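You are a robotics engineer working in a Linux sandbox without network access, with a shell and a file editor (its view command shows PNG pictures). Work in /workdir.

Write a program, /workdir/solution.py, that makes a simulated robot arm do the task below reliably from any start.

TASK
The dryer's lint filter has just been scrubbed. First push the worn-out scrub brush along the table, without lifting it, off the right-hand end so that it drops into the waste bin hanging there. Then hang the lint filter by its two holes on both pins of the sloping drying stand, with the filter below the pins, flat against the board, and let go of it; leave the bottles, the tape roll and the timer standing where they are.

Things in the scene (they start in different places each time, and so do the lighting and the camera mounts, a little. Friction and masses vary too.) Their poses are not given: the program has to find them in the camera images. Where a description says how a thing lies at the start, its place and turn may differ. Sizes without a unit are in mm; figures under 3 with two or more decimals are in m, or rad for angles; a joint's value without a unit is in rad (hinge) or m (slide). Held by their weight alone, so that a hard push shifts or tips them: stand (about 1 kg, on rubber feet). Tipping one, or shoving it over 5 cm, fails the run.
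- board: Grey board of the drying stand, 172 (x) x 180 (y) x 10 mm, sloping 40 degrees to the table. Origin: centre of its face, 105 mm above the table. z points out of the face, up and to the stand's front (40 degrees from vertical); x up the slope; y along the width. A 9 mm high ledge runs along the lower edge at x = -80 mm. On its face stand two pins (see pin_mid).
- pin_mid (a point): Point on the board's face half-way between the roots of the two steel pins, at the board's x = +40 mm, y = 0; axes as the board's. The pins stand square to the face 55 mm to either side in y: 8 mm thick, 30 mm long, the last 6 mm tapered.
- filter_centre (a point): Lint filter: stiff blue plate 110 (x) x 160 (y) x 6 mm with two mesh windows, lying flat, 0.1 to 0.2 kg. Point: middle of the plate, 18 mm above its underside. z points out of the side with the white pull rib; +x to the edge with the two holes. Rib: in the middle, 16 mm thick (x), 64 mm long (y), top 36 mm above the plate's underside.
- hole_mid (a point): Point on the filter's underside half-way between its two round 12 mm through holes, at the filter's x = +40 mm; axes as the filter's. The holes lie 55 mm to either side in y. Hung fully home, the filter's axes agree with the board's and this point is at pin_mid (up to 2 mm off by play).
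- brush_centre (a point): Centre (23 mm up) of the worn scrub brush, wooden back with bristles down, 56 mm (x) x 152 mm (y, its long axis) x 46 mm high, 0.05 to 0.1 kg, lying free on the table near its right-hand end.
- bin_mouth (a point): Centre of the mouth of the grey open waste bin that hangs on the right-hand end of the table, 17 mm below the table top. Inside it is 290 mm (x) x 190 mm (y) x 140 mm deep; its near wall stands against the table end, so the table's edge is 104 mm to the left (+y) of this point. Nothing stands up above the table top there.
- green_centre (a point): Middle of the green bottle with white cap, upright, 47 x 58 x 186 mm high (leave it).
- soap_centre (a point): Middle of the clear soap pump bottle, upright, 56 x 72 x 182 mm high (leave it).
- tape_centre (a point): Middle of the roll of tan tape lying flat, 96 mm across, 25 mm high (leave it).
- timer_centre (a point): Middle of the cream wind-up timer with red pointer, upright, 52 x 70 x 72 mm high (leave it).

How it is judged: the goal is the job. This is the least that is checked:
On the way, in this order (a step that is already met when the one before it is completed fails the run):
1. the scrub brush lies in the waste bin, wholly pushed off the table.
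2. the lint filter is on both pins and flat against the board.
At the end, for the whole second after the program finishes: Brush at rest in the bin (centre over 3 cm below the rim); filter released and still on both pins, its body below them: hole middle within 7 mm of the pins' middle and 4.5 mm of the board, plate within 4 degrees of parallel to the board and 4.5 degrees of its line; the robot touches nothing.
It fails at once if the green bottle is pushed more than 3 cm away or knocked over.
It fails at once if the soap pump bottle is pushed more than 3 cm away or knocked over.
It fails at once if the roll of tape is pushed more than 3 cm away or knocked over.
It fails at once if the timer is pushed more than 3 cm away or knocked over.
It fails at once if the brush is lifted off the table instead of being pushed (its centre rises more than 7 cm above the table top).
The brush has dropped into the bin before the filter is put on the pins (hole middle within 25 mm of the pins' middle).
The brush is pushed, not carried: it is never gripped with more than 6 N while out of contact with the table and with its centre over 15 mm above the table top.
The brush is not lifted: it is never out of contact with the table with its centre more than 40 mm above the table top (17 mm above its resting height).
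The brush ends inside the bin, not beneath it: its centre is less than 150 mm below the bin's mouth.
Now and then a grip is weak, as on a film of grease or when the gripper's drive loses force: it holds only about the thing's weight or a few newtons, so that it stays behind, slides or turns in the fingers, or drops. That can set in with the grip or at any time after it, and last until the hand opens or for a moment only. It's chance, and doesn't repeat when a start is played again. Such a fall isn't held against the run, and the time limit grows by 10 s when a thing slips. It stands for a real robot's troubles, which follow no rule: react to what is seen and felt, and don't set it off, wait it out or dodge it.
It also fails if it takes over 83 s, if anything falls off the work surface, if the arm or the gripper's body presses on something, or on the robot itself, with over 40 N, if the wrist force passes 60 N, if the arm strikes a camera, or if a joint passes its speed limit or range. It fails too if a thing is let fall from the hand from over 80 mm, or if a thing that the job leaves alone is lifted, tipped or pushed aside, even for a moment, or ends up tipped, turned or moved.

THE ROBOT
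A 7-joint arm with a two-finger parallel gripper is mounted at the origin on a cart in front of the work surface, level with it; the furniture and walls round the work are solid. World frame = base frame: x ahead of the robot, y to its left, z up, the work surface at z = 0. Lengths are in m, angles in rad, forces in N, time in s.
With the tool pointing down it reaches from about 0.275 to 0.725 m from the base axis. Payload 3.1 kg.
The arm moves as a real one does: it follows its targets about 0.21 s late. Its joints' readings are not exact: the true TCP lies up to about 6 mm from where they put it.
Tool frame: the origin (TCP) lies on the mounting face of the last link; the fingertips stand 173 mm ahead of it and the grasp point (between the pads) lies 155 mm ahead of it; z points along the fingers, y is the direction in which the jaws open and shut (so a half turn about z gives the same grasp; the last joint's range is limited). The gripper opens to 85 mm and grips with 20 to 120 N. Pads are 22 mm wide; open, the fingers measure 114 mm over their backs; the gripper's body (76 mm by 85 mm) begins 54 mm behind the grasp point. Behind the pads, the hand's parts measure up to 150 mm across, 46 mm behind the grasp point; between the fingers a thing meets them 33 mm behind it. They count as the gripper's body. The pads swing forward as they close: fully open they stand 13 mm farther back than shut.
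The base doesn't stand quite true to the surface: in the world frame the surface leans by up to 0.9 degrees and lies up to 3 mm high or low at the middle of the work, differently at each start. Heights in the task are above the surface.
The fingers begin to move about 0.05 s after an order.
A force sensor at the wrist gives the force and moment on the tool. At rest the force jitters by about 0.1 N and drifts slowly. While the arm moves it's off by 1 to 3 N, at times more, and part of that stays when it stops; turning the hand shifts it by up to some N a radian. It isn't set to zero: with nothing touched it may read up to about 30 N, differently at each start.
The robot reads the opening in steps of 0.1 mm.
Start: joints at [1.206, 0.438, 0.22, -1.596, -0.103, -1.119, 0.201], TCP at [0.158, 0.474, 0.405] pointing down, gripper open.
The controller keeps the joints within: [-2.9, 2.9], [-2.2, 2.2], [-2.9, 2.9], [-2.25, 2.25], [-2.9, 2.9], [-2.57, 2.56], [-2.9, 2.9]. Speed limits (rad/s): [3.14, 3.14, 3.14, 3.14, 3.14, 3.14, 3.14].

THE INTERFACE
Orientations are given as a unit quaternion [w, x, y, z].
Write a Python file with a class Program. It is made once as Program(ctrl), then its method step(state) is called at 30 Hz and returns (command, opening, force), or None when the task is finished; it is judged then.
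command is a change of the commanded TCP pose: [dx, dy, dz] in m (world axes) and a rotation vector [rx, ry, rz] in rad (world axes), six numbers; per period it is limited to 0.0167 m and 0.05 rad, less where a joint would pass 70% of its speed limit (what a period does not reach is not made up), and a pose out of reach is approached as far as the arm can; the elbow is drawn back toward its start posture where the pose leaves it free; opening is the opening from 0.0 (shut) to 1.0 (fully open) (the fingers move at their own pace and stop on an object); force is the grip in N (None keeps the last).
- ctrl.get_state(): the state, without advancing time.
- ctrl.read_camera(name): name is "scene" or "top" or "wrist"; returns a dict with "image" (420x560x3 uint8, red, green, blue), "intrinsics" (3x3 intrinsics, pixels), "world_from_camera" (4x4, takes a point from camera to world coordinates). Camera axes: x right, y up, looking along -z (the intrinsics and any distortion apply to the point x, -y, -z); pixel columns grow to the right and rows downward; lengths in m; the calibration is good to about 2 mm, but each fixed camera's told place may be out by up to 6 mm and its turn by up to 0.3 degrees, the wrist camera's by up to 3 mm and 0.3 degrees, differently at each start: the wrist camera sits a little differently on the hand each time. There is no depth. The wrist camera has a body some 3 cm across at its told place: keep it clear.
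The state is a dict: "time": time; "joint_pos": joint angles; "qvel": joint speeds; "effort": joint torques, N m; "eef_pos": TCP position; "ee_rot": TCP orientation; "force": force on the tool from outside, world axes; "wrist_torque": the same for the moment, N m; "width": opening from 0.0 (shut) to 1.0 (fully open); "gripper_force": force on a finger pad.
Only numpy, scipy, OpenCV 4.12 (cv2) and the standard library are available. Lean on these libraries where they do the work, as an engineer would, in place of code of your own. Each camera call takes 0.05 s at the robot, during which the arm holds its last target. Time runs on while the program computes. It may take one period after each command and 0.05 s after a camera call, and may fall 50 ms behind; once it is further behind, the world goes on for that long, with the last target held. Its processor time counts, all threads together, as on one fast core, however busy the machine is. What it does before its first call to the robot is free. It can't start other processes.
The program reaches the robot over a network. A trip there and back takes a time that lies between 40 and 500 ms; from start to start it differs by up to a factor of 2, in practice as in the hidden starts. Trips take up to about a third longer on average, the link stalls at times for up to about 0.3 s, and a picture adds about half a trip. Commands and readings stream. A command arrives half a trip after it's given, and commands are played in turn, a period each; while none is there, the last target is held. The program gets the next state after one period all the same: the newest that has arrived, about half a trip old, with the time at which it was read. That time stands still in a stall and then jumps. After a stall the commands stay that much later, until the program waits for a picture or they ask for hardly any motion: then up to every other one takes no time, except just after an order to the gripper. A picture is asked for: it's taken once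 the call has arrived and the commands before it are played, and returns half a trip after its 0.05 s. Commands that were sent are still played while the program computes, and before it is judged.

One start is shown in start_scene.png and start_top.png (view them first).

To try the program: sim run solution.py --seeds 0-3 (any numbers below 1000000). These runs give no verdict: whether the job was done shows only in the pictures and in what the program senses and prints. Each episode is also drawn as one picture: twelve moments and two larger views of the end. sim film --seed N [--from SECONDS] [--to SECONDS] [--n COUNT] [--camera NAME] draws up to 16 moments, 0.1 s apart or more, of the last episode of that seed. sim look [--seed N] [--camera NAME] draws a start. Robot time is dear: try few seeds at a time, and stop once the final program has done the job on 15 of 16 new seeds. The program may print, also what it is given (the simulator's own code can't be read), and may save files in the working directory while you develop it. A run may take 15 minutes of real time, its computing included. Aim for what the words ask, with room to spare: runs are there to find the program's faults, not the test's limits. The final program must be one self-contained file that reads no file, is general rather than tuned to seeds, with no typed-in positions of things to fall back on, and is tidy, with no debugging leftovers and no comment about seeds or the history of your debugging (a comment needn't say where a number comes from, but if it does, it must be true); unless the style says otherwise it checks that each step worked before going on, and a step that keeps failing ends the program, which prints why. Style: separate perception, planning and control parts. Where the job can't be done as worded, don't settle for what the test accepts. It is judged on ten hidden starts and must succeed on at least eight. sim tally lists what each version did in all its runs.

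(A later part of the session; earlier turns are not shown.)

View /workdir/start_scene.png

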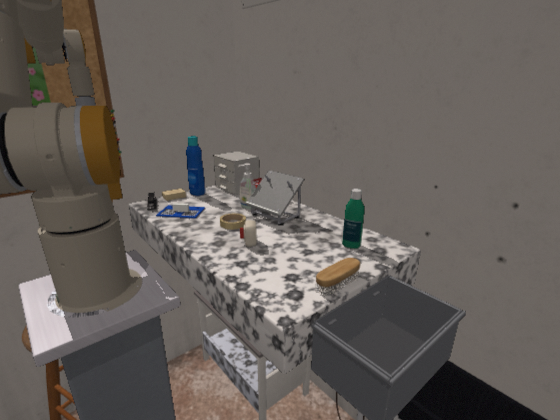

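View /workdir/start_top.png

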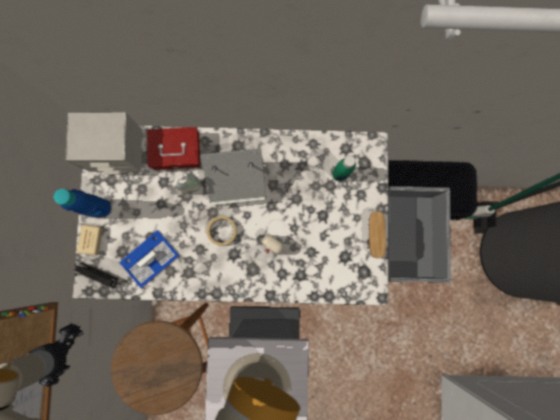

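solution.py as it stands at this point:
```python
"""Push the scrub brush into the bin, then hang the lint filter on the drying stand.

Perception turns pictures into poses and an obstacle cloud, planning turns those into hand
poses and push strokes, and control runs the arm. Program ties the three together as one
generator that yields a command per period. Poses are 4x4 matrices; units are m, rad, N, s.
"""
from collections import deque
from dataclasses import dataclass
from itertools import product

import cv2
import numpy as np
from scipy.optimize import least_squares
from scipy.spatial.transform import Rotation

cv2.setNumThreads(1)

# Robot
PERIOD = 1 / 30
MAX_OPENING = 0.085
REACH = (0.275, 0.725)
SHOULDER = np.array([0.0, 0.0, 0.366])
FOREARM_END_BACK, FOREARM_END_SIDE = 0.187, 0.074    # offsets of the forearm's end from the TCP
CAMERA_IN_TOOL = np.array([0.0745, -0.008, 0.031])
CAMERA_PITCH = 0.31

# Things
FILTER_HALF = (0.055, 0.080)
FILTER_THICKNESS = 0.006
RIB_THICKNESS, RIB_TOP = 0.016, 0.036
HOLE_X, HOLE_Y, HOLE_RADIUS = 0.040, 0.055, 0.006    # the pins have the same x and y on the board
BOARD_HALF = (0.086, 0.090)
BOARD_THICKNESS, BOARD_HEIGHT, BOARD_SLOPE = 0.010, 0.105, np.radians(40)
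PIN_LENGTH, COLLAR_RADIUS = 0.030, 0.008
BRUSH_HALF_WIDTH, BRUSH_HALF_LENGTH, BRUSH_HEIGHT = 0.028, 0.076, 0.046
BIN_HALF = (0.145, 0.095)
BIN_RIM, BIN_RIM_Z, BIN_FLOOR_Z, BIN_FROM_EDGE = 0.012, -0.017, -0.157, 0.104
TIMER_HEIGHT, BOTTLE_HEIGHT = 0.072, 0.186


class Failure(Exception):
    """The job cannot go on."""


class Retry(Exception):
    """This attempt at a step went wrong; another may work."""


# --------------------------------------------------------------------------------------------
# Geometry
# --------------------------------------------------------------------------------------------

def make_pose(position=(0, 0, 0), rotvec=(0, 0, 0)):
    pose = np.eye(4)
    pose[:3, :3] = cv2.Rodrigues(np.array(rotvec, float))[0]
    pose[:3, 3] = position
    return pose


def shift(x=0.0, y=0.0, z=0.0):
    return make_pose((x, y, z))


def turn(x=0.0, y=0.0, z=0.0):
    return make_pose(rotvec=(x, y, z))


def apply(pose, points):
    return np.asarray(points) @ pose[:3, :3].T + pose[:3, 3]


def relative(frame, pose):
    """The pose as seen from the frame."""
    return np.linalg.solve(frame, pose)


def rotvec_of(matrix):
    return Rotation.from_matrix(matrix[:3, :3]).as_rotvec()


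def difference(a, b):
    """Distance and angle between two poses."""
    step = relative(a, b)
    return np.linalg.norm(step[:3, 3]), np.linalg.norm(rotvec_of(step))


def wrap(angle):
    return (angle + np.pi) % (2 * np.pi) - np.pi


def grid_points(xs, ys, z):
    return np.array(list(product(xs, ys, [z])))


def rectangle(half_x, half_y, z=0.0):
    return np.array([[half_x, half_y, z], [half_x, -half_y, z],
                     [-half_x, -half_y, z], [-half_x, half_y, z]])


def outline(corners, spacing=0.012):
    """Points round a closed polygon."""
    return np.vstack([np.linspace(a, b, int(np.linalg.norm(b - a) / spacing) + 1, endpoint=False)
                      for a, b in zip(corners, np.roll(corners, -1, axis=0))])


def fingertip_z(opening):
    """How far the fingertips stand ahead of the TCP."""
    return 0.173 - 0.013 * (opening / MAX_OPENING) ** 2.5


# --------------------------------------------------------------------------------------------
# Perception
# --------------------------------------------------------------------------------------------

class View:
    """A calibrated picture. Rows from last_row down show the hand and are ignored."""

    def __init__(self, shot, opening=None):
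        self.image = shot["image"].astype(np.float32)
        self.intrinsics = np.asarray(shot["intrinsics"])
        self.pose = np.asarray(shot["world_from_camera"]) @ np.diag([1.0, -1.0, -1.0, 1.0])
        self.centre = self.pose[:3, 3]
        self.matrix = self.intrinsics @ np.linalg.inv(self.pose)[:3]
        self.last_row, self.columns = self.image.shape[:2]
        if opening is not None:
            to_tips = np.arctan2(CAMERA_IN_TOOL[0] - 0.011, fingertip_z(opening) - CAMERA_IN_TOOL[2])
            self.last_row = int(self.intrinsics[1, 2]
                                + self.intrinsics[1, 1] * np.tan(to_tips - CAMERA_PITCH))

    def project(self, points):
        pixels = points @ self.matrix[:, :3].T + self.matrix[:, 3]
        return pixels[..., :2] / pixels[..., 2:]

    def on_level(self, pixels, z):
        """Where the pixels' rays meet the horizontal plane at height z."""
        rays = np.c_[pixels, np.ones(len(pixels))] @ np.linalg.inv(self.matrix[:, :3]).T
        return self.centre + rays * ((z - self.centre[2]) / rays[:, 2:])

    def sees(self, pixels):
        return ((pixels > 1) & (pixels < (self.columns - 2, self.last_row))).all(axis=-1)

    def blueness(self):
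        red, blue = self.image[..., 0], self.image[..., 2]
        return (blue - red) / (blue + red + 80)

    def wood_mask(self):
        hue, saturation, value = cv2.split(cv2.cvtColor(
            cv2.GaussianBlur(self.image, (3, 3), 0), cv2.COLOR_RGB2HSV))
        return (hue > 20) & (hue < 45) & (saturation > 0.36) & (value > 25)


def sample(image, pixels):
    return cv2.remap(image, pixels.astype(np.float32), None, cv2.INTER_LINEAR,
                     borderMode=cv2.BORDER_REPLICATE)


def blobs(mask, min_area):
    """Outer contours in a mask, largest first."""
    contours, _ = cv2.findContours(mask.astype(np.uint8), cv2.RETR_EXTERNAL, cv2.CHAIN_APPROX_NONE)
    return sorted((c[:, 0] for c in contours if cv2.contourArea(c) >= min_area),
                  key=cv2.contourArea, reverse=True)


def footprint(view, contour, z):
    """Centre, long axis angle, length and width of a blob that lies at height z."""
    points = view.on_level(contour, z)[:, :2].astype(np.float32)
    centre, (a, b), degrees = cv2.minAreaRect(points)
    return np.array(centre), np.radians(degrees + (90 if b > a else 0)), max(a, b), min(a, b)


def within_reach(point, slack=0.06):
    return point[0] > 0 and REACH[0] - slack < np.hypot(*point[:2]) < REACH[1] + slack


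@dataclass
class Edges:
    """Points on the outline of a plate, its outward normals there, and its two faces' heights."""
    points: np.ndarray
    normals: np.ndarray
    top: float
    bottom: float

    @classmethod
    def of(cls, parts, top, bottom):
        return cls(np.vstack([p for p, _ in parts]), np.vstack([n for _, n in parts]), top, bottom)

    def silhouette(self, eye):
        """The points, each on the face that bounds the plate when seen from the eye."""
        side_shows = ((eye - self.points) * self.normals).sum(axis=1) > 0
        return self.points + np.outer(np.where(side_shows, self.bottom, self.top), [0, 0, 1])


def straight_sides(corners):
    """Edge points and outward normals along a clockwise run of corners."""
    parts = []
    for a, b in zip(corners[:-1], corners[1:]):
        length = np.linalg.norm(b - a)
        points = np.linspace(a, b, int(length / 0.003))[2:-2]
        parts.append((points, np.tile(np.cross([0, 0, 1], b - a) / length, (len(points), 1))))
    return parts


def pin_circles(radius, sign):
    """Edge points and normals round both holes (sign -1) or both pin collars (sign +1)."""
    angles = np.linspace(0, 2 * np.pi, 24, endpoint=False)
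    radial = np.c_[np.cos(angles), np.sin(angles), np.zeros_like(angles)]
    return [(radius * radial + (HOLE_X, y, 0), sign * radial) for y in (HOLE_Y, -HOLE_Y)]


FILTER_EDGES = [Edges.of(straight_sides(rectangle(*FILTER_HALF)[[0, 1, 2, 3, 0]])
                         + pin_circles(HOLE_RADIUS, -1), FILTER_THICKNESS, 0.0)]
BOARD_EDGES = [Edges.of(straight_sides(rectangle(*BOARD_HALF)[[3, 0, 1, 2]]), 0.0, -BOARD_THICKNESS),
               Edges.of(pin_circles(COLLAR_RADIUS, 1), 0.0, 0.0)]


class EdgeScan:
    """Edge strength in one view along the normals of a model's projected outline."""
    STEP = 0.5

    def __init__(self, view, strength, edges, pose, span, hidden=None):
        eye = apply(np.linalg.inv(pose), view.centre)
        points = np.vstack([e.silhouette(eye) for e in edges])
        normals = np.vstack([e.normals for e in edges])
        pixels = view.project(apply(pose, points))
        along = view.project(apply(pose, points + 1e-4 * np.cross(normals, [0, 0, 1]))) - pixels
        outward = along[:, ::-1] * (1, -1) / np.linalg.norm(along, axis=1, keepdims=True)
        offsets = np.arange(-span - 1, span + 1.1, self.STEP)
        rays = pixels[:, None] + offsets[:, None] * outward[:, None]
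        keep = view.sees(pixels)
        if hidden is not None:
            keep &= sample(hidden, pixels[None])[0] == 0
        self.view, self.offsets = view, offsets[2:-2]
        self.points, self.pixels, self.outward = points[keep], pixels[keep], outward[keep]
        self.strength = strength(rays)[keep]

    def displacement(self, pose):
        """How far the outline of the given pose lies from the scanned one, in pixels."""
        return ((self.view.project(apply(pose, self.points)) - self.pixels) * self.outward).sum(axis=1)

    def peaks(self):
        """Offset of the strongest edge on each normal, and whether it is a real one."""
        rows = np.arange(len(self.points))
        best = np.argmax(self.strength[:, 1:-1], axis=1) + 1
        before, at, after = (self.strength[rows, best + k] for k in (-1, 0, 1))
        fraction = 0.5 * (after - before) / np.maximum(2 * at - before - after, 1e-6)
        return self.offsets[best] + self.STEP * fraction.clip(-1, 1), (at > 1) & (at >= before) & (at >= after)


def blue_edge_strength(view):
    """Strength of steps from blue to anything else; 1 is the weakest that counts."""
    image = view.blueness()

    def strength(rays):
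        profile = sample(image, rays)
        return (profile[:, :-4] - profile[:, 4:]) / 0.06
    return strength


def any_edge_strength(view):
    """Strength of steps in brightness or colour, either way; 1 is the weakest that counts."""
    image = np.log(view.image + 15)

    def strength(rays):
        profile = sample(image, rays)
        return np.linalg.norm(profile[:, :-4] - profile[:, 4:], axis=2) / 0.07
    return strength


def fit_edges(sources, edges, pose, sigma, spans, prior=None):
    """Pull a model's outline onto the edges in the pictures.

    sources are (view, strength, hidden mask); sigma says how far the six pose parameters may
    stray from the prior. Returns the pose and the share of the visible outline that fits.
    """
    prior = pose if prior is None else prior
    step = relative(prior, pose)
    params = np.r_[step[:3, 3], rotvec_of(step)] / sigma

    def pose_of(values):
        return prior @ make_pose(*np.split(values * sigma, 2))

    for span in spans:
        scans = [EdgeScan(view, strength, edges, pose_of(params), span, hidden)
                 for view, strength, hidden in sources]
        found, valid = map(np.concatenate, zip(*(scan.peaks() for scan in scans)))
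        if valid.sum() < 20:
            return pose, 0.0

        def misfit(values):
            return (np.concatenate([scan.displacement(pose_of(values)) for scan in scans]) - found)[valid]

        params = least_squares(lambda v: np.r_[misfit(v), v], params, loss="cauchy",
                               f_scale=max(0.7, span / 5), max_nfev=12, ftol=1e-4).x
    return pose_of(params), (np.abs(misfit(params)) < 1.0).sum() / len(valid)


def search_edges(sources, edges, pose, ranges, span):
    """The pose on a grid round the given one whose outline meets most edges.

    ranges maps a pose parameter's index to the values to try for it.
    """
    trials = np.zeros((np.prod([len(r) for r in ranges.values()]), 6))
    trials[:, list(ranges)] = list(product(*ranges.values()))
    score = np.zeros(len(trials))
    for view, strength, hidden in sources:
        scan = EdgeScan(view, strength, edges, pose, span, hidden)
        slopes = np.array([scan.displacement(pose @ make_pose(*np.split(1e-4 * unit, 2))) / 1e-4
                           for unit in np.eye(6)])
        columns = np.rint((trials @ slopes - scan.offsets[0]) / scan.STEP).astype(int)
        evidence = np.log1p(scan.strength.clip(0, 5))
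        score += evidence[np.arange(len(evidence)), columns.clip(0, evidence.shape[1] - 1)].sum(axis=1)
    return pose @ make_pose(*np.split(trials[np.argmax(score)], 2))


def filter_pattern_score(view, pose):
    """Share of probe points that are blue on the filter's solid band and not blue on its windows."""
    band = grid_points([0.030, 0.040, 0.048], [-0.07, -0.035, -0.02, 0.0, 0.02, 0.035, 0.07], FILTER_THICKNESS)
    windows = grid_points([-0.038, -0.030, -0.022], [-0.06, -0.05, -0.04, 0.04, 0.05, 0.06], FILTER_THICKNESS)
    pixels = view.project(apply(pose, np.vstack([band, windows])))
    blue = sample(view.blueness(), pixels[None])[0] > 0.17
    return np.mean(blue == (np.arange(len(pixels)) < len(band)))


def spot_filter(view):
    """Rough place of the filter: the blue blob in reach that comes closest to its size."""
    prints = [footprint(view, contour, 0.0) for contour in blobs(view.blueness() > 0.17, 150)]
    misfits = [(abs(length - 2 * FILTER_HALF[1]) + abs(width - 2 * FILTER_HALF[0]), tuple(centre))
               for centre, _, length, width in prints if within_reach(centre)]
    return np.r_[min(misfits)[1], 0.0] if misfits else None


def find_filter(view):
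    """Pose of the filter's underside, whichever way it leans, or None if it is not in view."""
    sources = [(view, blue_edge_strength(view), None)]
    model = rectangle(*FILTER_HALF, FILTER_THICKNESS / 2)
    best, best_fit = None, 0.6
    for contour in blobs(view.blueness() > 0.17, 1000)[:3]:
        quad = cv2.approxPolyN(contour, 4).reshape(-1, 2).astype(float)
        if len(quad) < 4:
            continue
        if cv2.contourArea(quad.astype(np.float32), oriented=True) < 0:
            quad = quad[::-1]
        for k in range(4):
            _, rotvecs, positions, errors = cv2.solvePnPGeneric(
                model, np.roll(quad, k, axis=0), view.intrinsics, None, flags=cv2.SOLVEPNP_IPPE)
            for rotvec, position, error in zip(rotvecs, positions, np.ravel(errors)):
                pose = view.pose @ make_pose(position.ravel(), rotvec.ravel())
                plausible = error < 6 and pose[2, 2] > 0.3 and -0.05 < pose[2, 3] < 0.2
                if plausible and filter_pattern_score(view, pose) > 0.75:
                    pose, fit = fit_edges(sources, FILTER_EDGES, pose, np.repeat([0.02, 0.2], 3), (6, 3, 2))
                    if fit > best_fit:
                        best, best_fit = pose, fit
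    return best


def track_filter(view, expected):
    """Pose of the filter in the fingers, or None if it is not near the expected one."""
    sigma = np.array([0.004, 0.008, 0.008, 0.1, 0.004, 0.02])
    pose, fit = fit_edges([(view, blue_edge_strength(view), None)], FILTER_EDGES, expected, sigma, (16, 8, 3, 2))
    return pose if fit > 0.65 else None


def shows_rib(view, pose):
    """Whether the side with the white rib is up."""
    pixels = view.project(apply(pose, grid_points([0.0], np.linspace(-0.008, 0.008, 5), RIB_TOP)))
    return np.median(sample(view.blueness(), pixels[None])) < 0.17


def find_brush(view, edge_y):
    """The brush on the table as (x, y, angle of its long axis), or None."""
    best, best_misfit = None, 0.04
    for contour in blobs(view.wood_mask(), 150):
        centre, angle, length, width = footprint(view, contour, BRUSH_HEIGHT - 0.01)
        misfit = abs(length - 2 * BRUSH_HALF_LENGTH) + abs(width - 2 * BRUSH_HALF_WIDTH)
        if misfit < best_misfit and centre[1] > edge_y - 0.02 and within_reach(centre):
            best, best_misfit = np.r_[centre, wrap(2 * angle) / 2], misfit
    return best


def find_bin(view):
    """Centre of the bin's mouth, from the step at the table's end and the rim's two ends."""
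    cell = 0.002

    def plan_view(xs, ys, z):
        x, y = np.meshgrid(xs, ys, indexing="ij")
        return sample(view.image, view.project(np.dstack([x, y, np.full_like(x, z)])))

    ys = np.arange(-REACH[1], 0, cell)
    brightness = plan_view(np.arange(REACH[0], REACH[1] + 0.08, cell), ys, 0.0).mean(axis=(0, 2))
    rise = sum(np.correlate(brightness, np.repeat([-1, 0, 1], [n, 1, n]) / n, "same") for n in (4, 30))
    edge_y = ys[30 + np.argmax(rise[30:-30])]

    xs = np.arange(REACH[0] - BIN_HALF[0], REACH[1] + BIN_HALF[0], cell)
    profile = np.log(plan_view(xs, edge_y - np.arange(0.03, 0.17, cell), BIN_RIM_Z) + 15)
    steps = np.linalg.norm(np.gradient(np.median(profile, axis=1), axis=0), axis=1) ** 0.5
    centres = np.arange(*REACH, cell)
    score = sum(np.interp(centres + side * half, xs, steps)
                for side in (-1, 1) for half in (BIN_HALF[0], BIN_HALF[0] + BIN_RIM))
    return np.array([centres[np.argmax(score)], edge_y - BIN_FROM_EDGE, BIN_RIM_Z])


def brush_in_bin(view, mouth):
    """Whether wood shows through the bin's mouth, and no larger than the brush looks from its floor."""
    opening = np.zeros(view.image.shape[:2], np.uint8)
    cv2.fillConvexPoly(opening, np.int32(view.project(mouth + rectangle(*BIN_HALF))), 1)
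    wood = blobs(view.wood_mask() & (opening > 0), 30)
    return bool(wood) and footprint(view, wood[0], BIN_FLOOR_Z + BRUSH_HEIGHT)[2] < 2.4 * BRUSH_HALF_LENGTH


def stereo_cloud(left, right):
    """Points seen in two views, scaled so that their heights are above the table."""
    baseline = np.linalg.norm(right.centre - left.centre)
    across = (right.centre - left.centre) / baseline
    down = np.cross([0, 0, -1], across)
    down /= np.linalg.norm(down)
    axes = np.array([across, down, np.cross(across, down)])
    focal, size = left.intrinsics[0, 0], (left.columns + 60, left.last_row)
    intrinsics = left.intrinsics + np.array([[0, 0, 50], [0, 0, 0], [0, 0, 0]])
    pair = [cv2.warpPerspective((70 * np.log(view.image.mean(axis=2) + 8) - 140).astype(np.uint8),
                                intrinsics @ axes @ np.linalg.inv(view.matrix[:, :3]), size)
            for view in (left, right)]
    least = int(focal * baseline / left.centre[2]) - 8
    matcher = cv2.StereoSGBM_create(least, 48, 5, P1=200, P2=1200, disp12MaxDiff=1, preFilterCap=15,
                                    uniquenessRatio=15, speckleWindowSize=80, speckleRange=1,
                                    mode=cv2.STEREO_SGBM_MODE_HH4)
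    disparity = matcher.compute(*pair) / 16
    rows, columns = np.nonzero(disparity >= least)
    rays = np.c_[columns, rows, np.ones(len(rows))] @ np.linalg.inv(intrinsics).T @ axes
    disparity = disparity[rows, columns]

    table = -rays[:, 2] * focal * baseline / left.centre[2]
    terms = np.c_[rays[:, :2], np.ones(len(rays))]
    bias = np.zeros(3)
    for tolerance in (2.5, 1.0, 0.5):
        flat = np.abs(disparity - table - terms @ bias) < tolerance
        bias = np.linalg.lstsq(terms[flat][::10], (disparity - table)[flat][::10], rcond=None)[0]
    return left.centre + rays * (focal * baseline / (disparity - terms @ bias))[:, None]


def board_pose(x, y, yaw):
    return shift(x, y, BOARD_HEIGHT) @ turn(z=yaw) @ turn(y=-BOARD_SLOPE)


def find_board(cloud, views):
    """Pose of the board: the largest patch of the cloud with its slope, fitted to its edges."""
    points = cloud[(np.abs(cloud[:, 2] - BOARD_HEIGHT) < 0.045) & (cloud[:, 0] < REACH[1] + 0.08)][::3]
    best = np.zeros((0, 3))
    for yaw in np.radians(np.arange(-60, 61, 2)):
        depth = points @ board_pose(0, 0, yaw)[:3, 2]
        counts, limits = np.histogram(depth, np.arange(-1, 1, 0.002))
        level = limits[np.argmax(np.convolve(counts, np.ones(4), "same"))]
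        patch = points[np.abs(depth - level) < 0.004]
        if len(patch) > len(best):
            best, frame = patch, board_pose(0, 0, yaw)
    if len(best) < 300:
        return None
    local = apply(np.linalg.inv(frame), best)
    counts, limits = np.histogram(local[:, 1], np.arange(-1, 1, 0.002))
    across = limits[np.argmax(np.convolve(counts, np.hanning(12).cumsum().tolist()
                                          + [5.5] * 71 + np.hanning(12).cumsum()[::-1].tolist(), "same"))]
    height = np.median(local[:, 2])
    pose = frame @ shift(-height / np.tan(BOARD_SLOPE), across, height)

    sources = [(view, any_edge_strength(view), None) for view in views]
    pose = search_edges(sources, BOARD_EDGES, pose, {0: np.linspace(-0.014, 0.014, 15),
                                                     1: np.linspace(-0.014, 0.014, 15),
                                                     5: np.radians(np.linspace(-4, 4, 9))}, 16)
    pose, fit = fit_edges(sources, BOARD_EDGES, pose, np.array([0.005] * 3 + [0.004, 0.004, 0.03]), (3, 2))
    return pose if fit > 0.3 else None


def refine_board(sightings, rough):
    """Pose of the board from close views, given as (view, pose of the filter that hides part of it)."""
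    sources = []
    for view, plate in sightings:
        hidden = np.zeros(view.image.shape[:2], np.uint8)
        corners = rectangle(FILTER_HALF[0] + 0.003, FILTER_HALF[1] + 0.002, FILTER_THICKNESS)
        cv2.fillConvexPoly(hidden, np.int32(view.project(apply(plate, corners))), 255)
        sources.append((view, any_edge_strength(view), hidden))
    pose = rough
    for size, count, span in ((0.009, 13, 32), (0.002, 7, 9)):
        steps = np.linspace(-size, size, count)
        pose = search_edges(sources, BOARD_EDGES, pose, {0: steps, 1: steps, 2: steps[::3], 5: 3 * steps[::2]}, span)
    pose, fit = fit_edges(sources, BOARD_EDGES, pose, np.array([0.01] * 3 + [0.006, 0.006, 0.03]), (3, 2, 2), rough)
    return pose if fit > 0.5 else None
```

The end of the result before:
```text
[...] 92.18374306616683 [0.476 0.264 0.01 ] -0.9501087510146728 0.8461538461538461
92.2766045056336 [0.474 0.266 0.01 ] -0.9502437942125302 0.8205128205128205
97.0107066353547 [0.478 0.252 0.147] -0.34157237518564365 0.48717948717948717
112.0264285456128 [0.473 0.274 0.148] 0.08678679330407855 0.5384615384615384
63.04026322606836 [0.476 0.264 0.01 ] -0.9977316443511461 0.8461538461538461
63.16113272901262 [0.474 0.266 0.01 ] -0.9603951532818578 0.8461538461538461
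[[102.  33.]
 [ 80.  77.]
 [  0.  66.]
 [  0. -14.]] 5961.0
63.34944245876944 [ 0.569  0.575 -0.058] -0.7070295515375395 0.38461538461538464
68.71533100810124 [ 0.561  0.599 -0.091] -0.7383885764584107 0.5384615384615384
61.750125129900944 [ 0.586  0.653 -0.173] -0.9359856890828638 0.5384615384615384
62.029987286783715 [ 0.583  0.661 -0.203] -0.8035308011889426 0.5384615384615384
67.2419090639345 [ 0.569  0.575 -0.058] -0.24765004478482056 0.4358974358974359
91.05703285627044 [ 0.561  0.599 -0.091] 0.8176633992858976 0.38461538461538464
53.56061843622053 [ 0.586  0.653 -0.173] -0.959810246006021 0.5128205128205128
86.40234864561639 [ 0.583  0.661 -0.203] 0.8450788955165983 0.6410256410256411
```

```bash
cd /workdir/dev; sed -i 's|model = rectangle(\*FILTER_HALF, FILTER_THICKNESS / 2)|model = rectangle(*FILTER_HALF)|' ../solution.py; OMP_NUM_THREADS=1 OPENBLAS_NUM_THREADS=1 python3 t7.py | tail -14
```

View /workdir/dev/m2.png

```text
[ 0.499 -0.523 -0.017] [ 0.456 -0.269  0.176] [0.406 0.366 0.   ]
[ 0.491 -0.513 -0.017] [ 0.512 -0.211 -0.034] [0.382 0.256 0.   ]
[ 0.521 -0.509 -0.017] [ 0.404 -0.157 -0.659] [0.49  0.279 0.   ]
[ 0.485 -0.507 -0.017] [ 0.433 -0.32   0.158] [0.479 0.313 0.   ]
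0.15186361199999965 0.37202719500000025 0.2012272829999997 [(array([ 0.36 ,  0.272, -0.007]), array([-2.786, -2.246,  5.997])), (array([ 0.36 ,  0.273, -0.002]), array([-0.904,  6.274,  6.066])), (array([0.674, 0.044, 0.109]), array([  1.396, -39.976,   0.   ]))]
[[ 0.999 -0.041  0.01  -0.008]
 [ 0.041  0.999 -0.011  0.004]
 [-0.01   0.011  1.    -0.007]
 [ 0.     0.     0.     1.   ]]
0.09641657699999939 0.1718723440000005 0.13748158000000021 [None, (array([0.428, 0.319, 0.007]), array([ -1.663,  -0.599, -28.705])), (array([ 0.647, -0.   ,  0.106]), array([ -3.143, -39.936, -10.549]))]
0.12200538599999966 0.2030923299999996 0.13323376000000042 [(array([ 0.508,  0.313, -0.008]), array([-0.166, -2.824, -2.495])), None, (array([ 0.682, -0.059,  0.104]), array([ -4.535, -39.802, -10.549]))]
0.09203656900000023 0.22757400899999958 0.16334606699999998 [None, None, (array([ 0.595, -0.012,  0.101]), array([ -5.24 , -39.799, -16.302]))]
0.13858259899999936 0.22449495000000042 0.16980002399999972 [(array([ 0.461,  0.302, -0.007]), array([ -1.611,  -1.498, -64.557])), (array([ 0.461,  0.303, -0.008]), array([ -0.738,  -0.753, -64.616])), (array([0.548, 0.067, 0.102]), array([  2.444, -39.965,   8.631]))]
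None
Traceback (most recent call last):
  File "/workdir/dev/t7.py", line 30, in <module>
    v=View(load('e1_*')[1]['pics'][2],.085);f=find_filter(v);print(f);ims+=[ortho(v,f,z=.006)]
                                                                            ~~~~~^^^^^^^^^^^^
  File "/workdir/dev/t7.py", line 8, in ortho
    x,y=np.meshgrid(np.arange(-h[0],h[0],s),-np.arange(-h[1],h[1],s));im=sample(v.image,v.project(apply(pose,np.dstack([x,y,0*x+z])))).astype(np.uint8)
                                                                                                  ~~~~~^^^^^^^^^^^^^^^^^^^^^^^^^^^^^
  File "/workdir/solution.py", line 69, in apply
    return np.asarray(points) @ pose[:3, :3].T + pose[:3, 3]
                                ~~~~^^^^^^^^
TypeError: 'NoneType' object is not subscriptable
```

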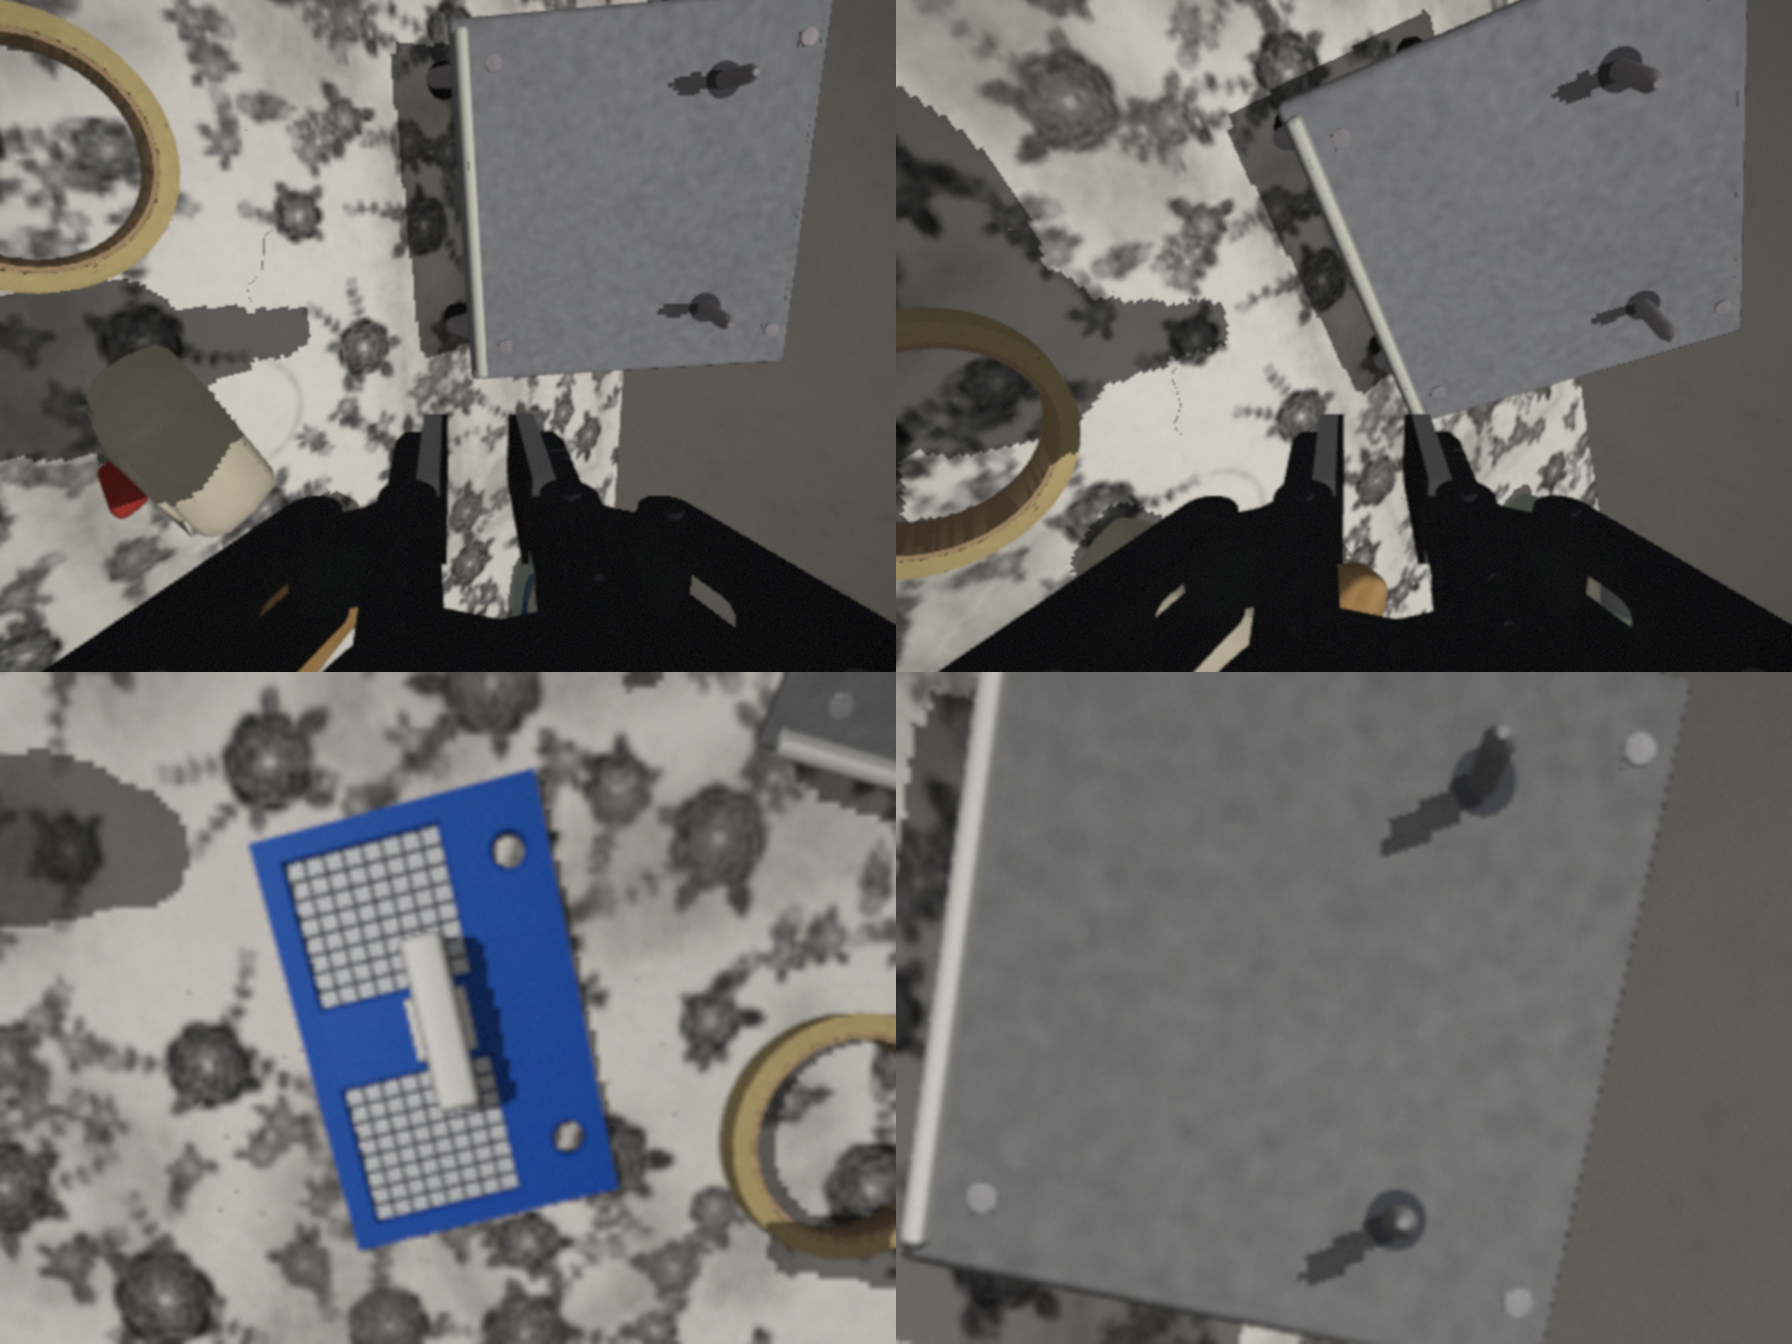

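```bash
cd /workdir/dev; python3 - <<'E'
s=open('../solution.py').read()
s=s.replace("model = rectangle(*FILTER_HALF)\n","model = rectangle(*FILTER_HALF, FILTER_THICKNESS / 2)\n").replace("SOLVEPNP_IPPE","SOLVEPNP_SQPNP")
open('../solution.py','w').write(s)
E
export OMP_NUM_THREADS=1 OPENBLAS_NUM_THREADS=1; python3 t7.py | tail -13
```

View /workdir/dev/m2.png

```text
0.10526867500000003 0.4126085669999999 0.20308364999999995 [(array([ 0.36 ,  0.272, -0.006]), array([-3.281,  2.105,  5.909])), (array([ 0.36 ,  0.273, -0.005]), array([-0.599,  3.721,  5.959])), (array([0.674, 0.044, 0.109]), array([  1.396, -39.976,   0.   ]))]
[[ 0.999 -0.041  0.01  -0.008]
 [ 0.041  0.999 -0.011  0.004]
 [-0.01   0.011  1.    -0.007]
 [ 0.     0.     0.     1.   ]]
0.0750224359999998 0.31136734200000005 0.1835672190000004 [(array([0.429, 0.318, 0.006]), array([ -1.609,   6.109, -28.523])), (array([0.428, 0.319, 0.003]), array([ -0.969,   2.313, -28.537])), (array([ 0.647, -0.   ,  0.106]), array([ -3.143, -39.936, -10.549]))]
0.0914151780000001 0.26958146200000055 0.15950076800000001 [(array([ 0.508,  0.312, -0.003]), array([ 5.228, -3.592, -2.235])), (array([ 0.508,  0.314, -0.008]), array([-0.598, -1.111, -2.59 ])), (array([ 0.682, -0.059,  0.104]), array([ -4.535, -39.802, -10.549]))]
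0.08412277199999973 0.26413501299999975 0.20487448899999983 [(array([ 0.548,  0.198, -0.002]), array([ 0.31 , -0.707, -5.08 ])), (array([ 0.549,  0.198, -0.012]), array([ 0.082,  0.62 , -5.428])), (array([ 0.595, -0.012,  0.101]), array([ -5.24 , -39.799, -16.302]))]
0.0720140279999999 0.31001301200000064 0.21728943299999948 [(array([ 0.461,  0.302, -0.004]), array([ -0.31 ,  -0.849, -64.38 ])), (array([ 0.46 ,  0.303, -0.006]), array([  0.829,  -1.39 , -64.742])), (array([0.548, 0.067, 0.102]), array([  2.444, -39.965,   8.631]))]
[[ 0.231  0.973  0.025  0.475]
 [-0.97   0.232 -0.073  0.265]
 [-0.077 -0.008  0.997  0.003]
 [ 0.     0.     0.     1.   ]]
```

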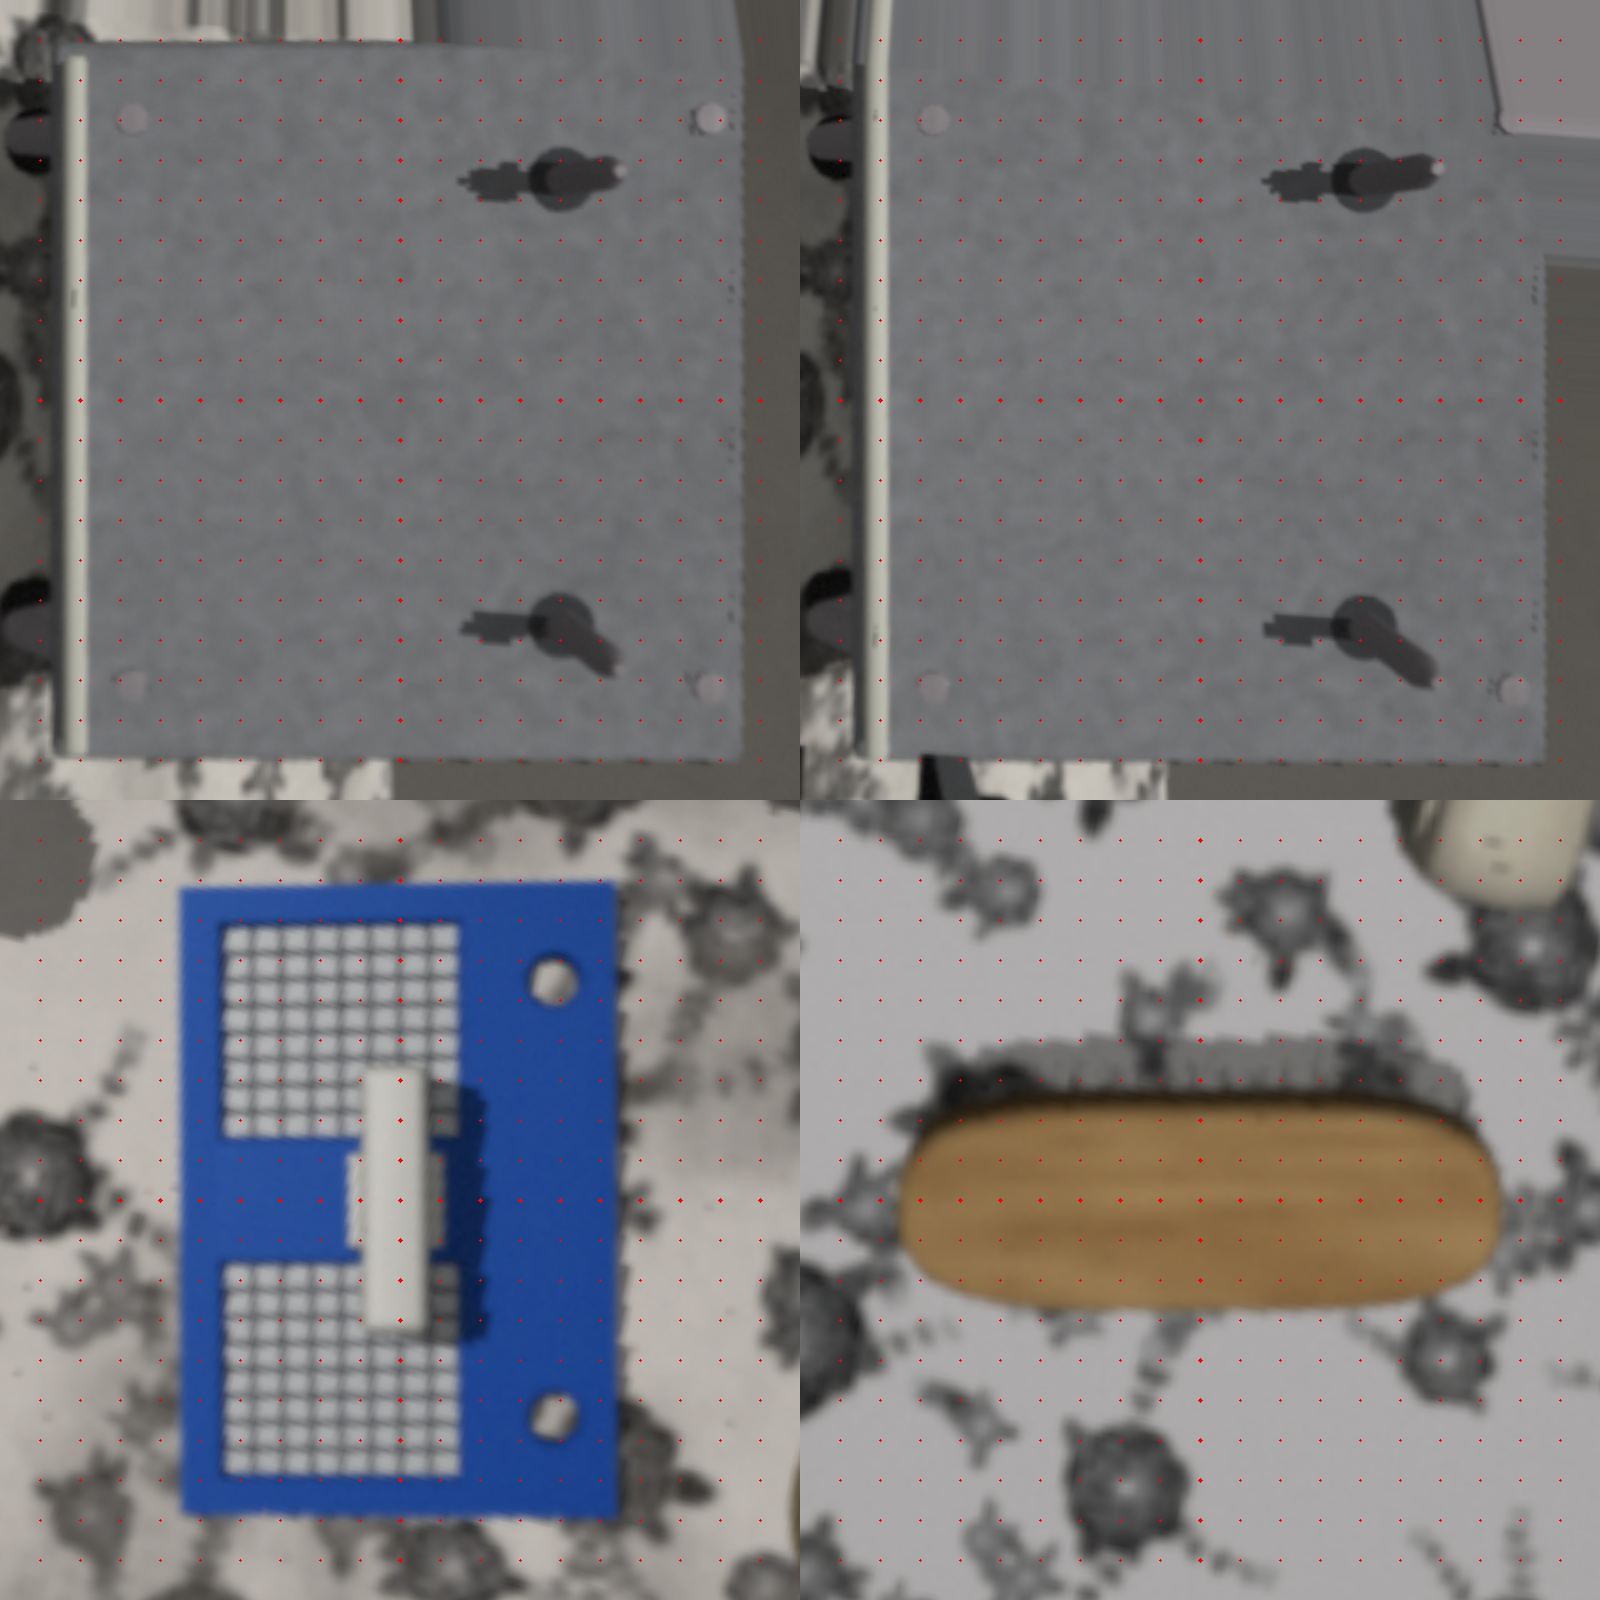

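```bash
cd /workdir/dev; python3 - <<'E'
s=open('../solution.py').read()
s=s.replace('''    image = view.blueness()

    def strength(rays):
        profile = sample(image, rays)
        return (profile[:, :-4] - profile[:, 4:]) / 0.06
''','''    # The linear channel places the edge without bias; the normalised one ignores shadows.
    image = np.dstack([view.image[..., 2] - view.image[..., 0], view.blueness()])

    def strength(rays):
        profile = sample(image, rays)
        return ((profile[:, :-4] - profile[:, 4:]) / (15, 0.012)).min(axis=2)
''')
s=s.replace('''    image = np.log(view.image + 15)

    def strength(rays):
        profile = sample(image, rays)
        return np.linalg.norm(profile[:, :-4] - profile[:, 4:], axis=2) / 0.07
''','''    def strength(rays):
        profile = sample(view.image, rays)
        level = profile.mean(axis=(1, 2))[:, None] + 15
        return np.linalg.norm(profile[:, :-4] - profile[:, 4:], axis=2) / (0.07 * level)
''')
s=s.replace('''        params = least_squares(lambda v: np.r_[misfit(v), v], params, loss="cauchy",
                               f_scale=max(0.7, span / 5), max_nfev=12, ftol=1e-4).x
''','''        params = params + least_squares(lambda v: np.r_[misfit(params + v), params + v], np.zeros(6),
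                                        loss="cauchy", f_scale=max(0.7, span / 5), max_nfev=15, ftol=1e-4).x
''')
open('../solution.py','w').write(s)
E
export OMP_NUM_THREADS=1 OPENBLAS_NUM_THREADS=1; python3 t7.py | tail -13
```

View /workdir/dev/m2.png

```text
0.11526466800000001 0.26861228000000015 0.20341297899999988 [(array([ 0.36 ,  0.272, -0.005]), array([-2.417,  0.763,  5.978])), (array([ 0.36 ,  0.272, -0.01 ]), array([ 4.066, -0.81 ,  5.913])), (array([0.673, 0.044, 0.106]), array([  3.028, -35.632,   0.816]))]
[[ 0.997 -0.039 -0.066 -0.005]
 [ 0.04   0.999  0.016  0.004]
 [ 0.065 -0.019  0.998 -0.005]
 [ 0.     0.     0.     1.   ]]
0.11248280999999993 0.2500480290000002 0.20096001099999983 [(array([ 0.429,  0.319, -0.003]), array([ -0.319,   1.057, -28.593])), (array([ 0.428,  0.32 , -0.004]), array([  0.406,   0.984, -28.571])), (array([ 0.648, -0.   ,  0.107]), array([ -5.443, -39.233, -12.157]))]
0.11992150700000037 0.24236578199999936 0.15040150300000033 [(array([ 0.508,  0.313, -0.006]), array([ 0.249, -2.187, -2.403])), (array([ 0.508,  0.314, -0.007]), array([-0.365, -0.736, -2.511])), (array([ 0.692, -0.062,  0.118]), array([ -6.474, -39.621, -11.987]))]
0.09527910799999972 0.18642311700000036 0.19233809199999996 [(array([ 0.549,  0.198, -0.011]), array([-0.977,  0.967, -5.708])), (array([ 0.549,  0.198, -0.011]), array([-0.234,  0.948, -5.502])), (array([ 0.595, -0.012,  0.1  ]), array([ -5.435, -39.986, -15.542]))]
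0.09480328699999951 0.19924092200000043 0.185868578 [(array([ 0.461,  0.302, -0.006]), array([ -1.453,  -1.079, -64.526])), (array([ 0.461,  0.302, -0.007]), array([ -0.754,  -0.4  , -64.581])), (array([0.548, 0.068, 0.103]), array([  1.639, -39.075,   8.86 ]))]
[[ 0.234  0.972  0.01   0.475]
 [-0.972  0.234  0.009  0.265]
 [ 0.006 -0.012  1.    -0.002]
 [ 0.     0.     0.     1.   ]]
```

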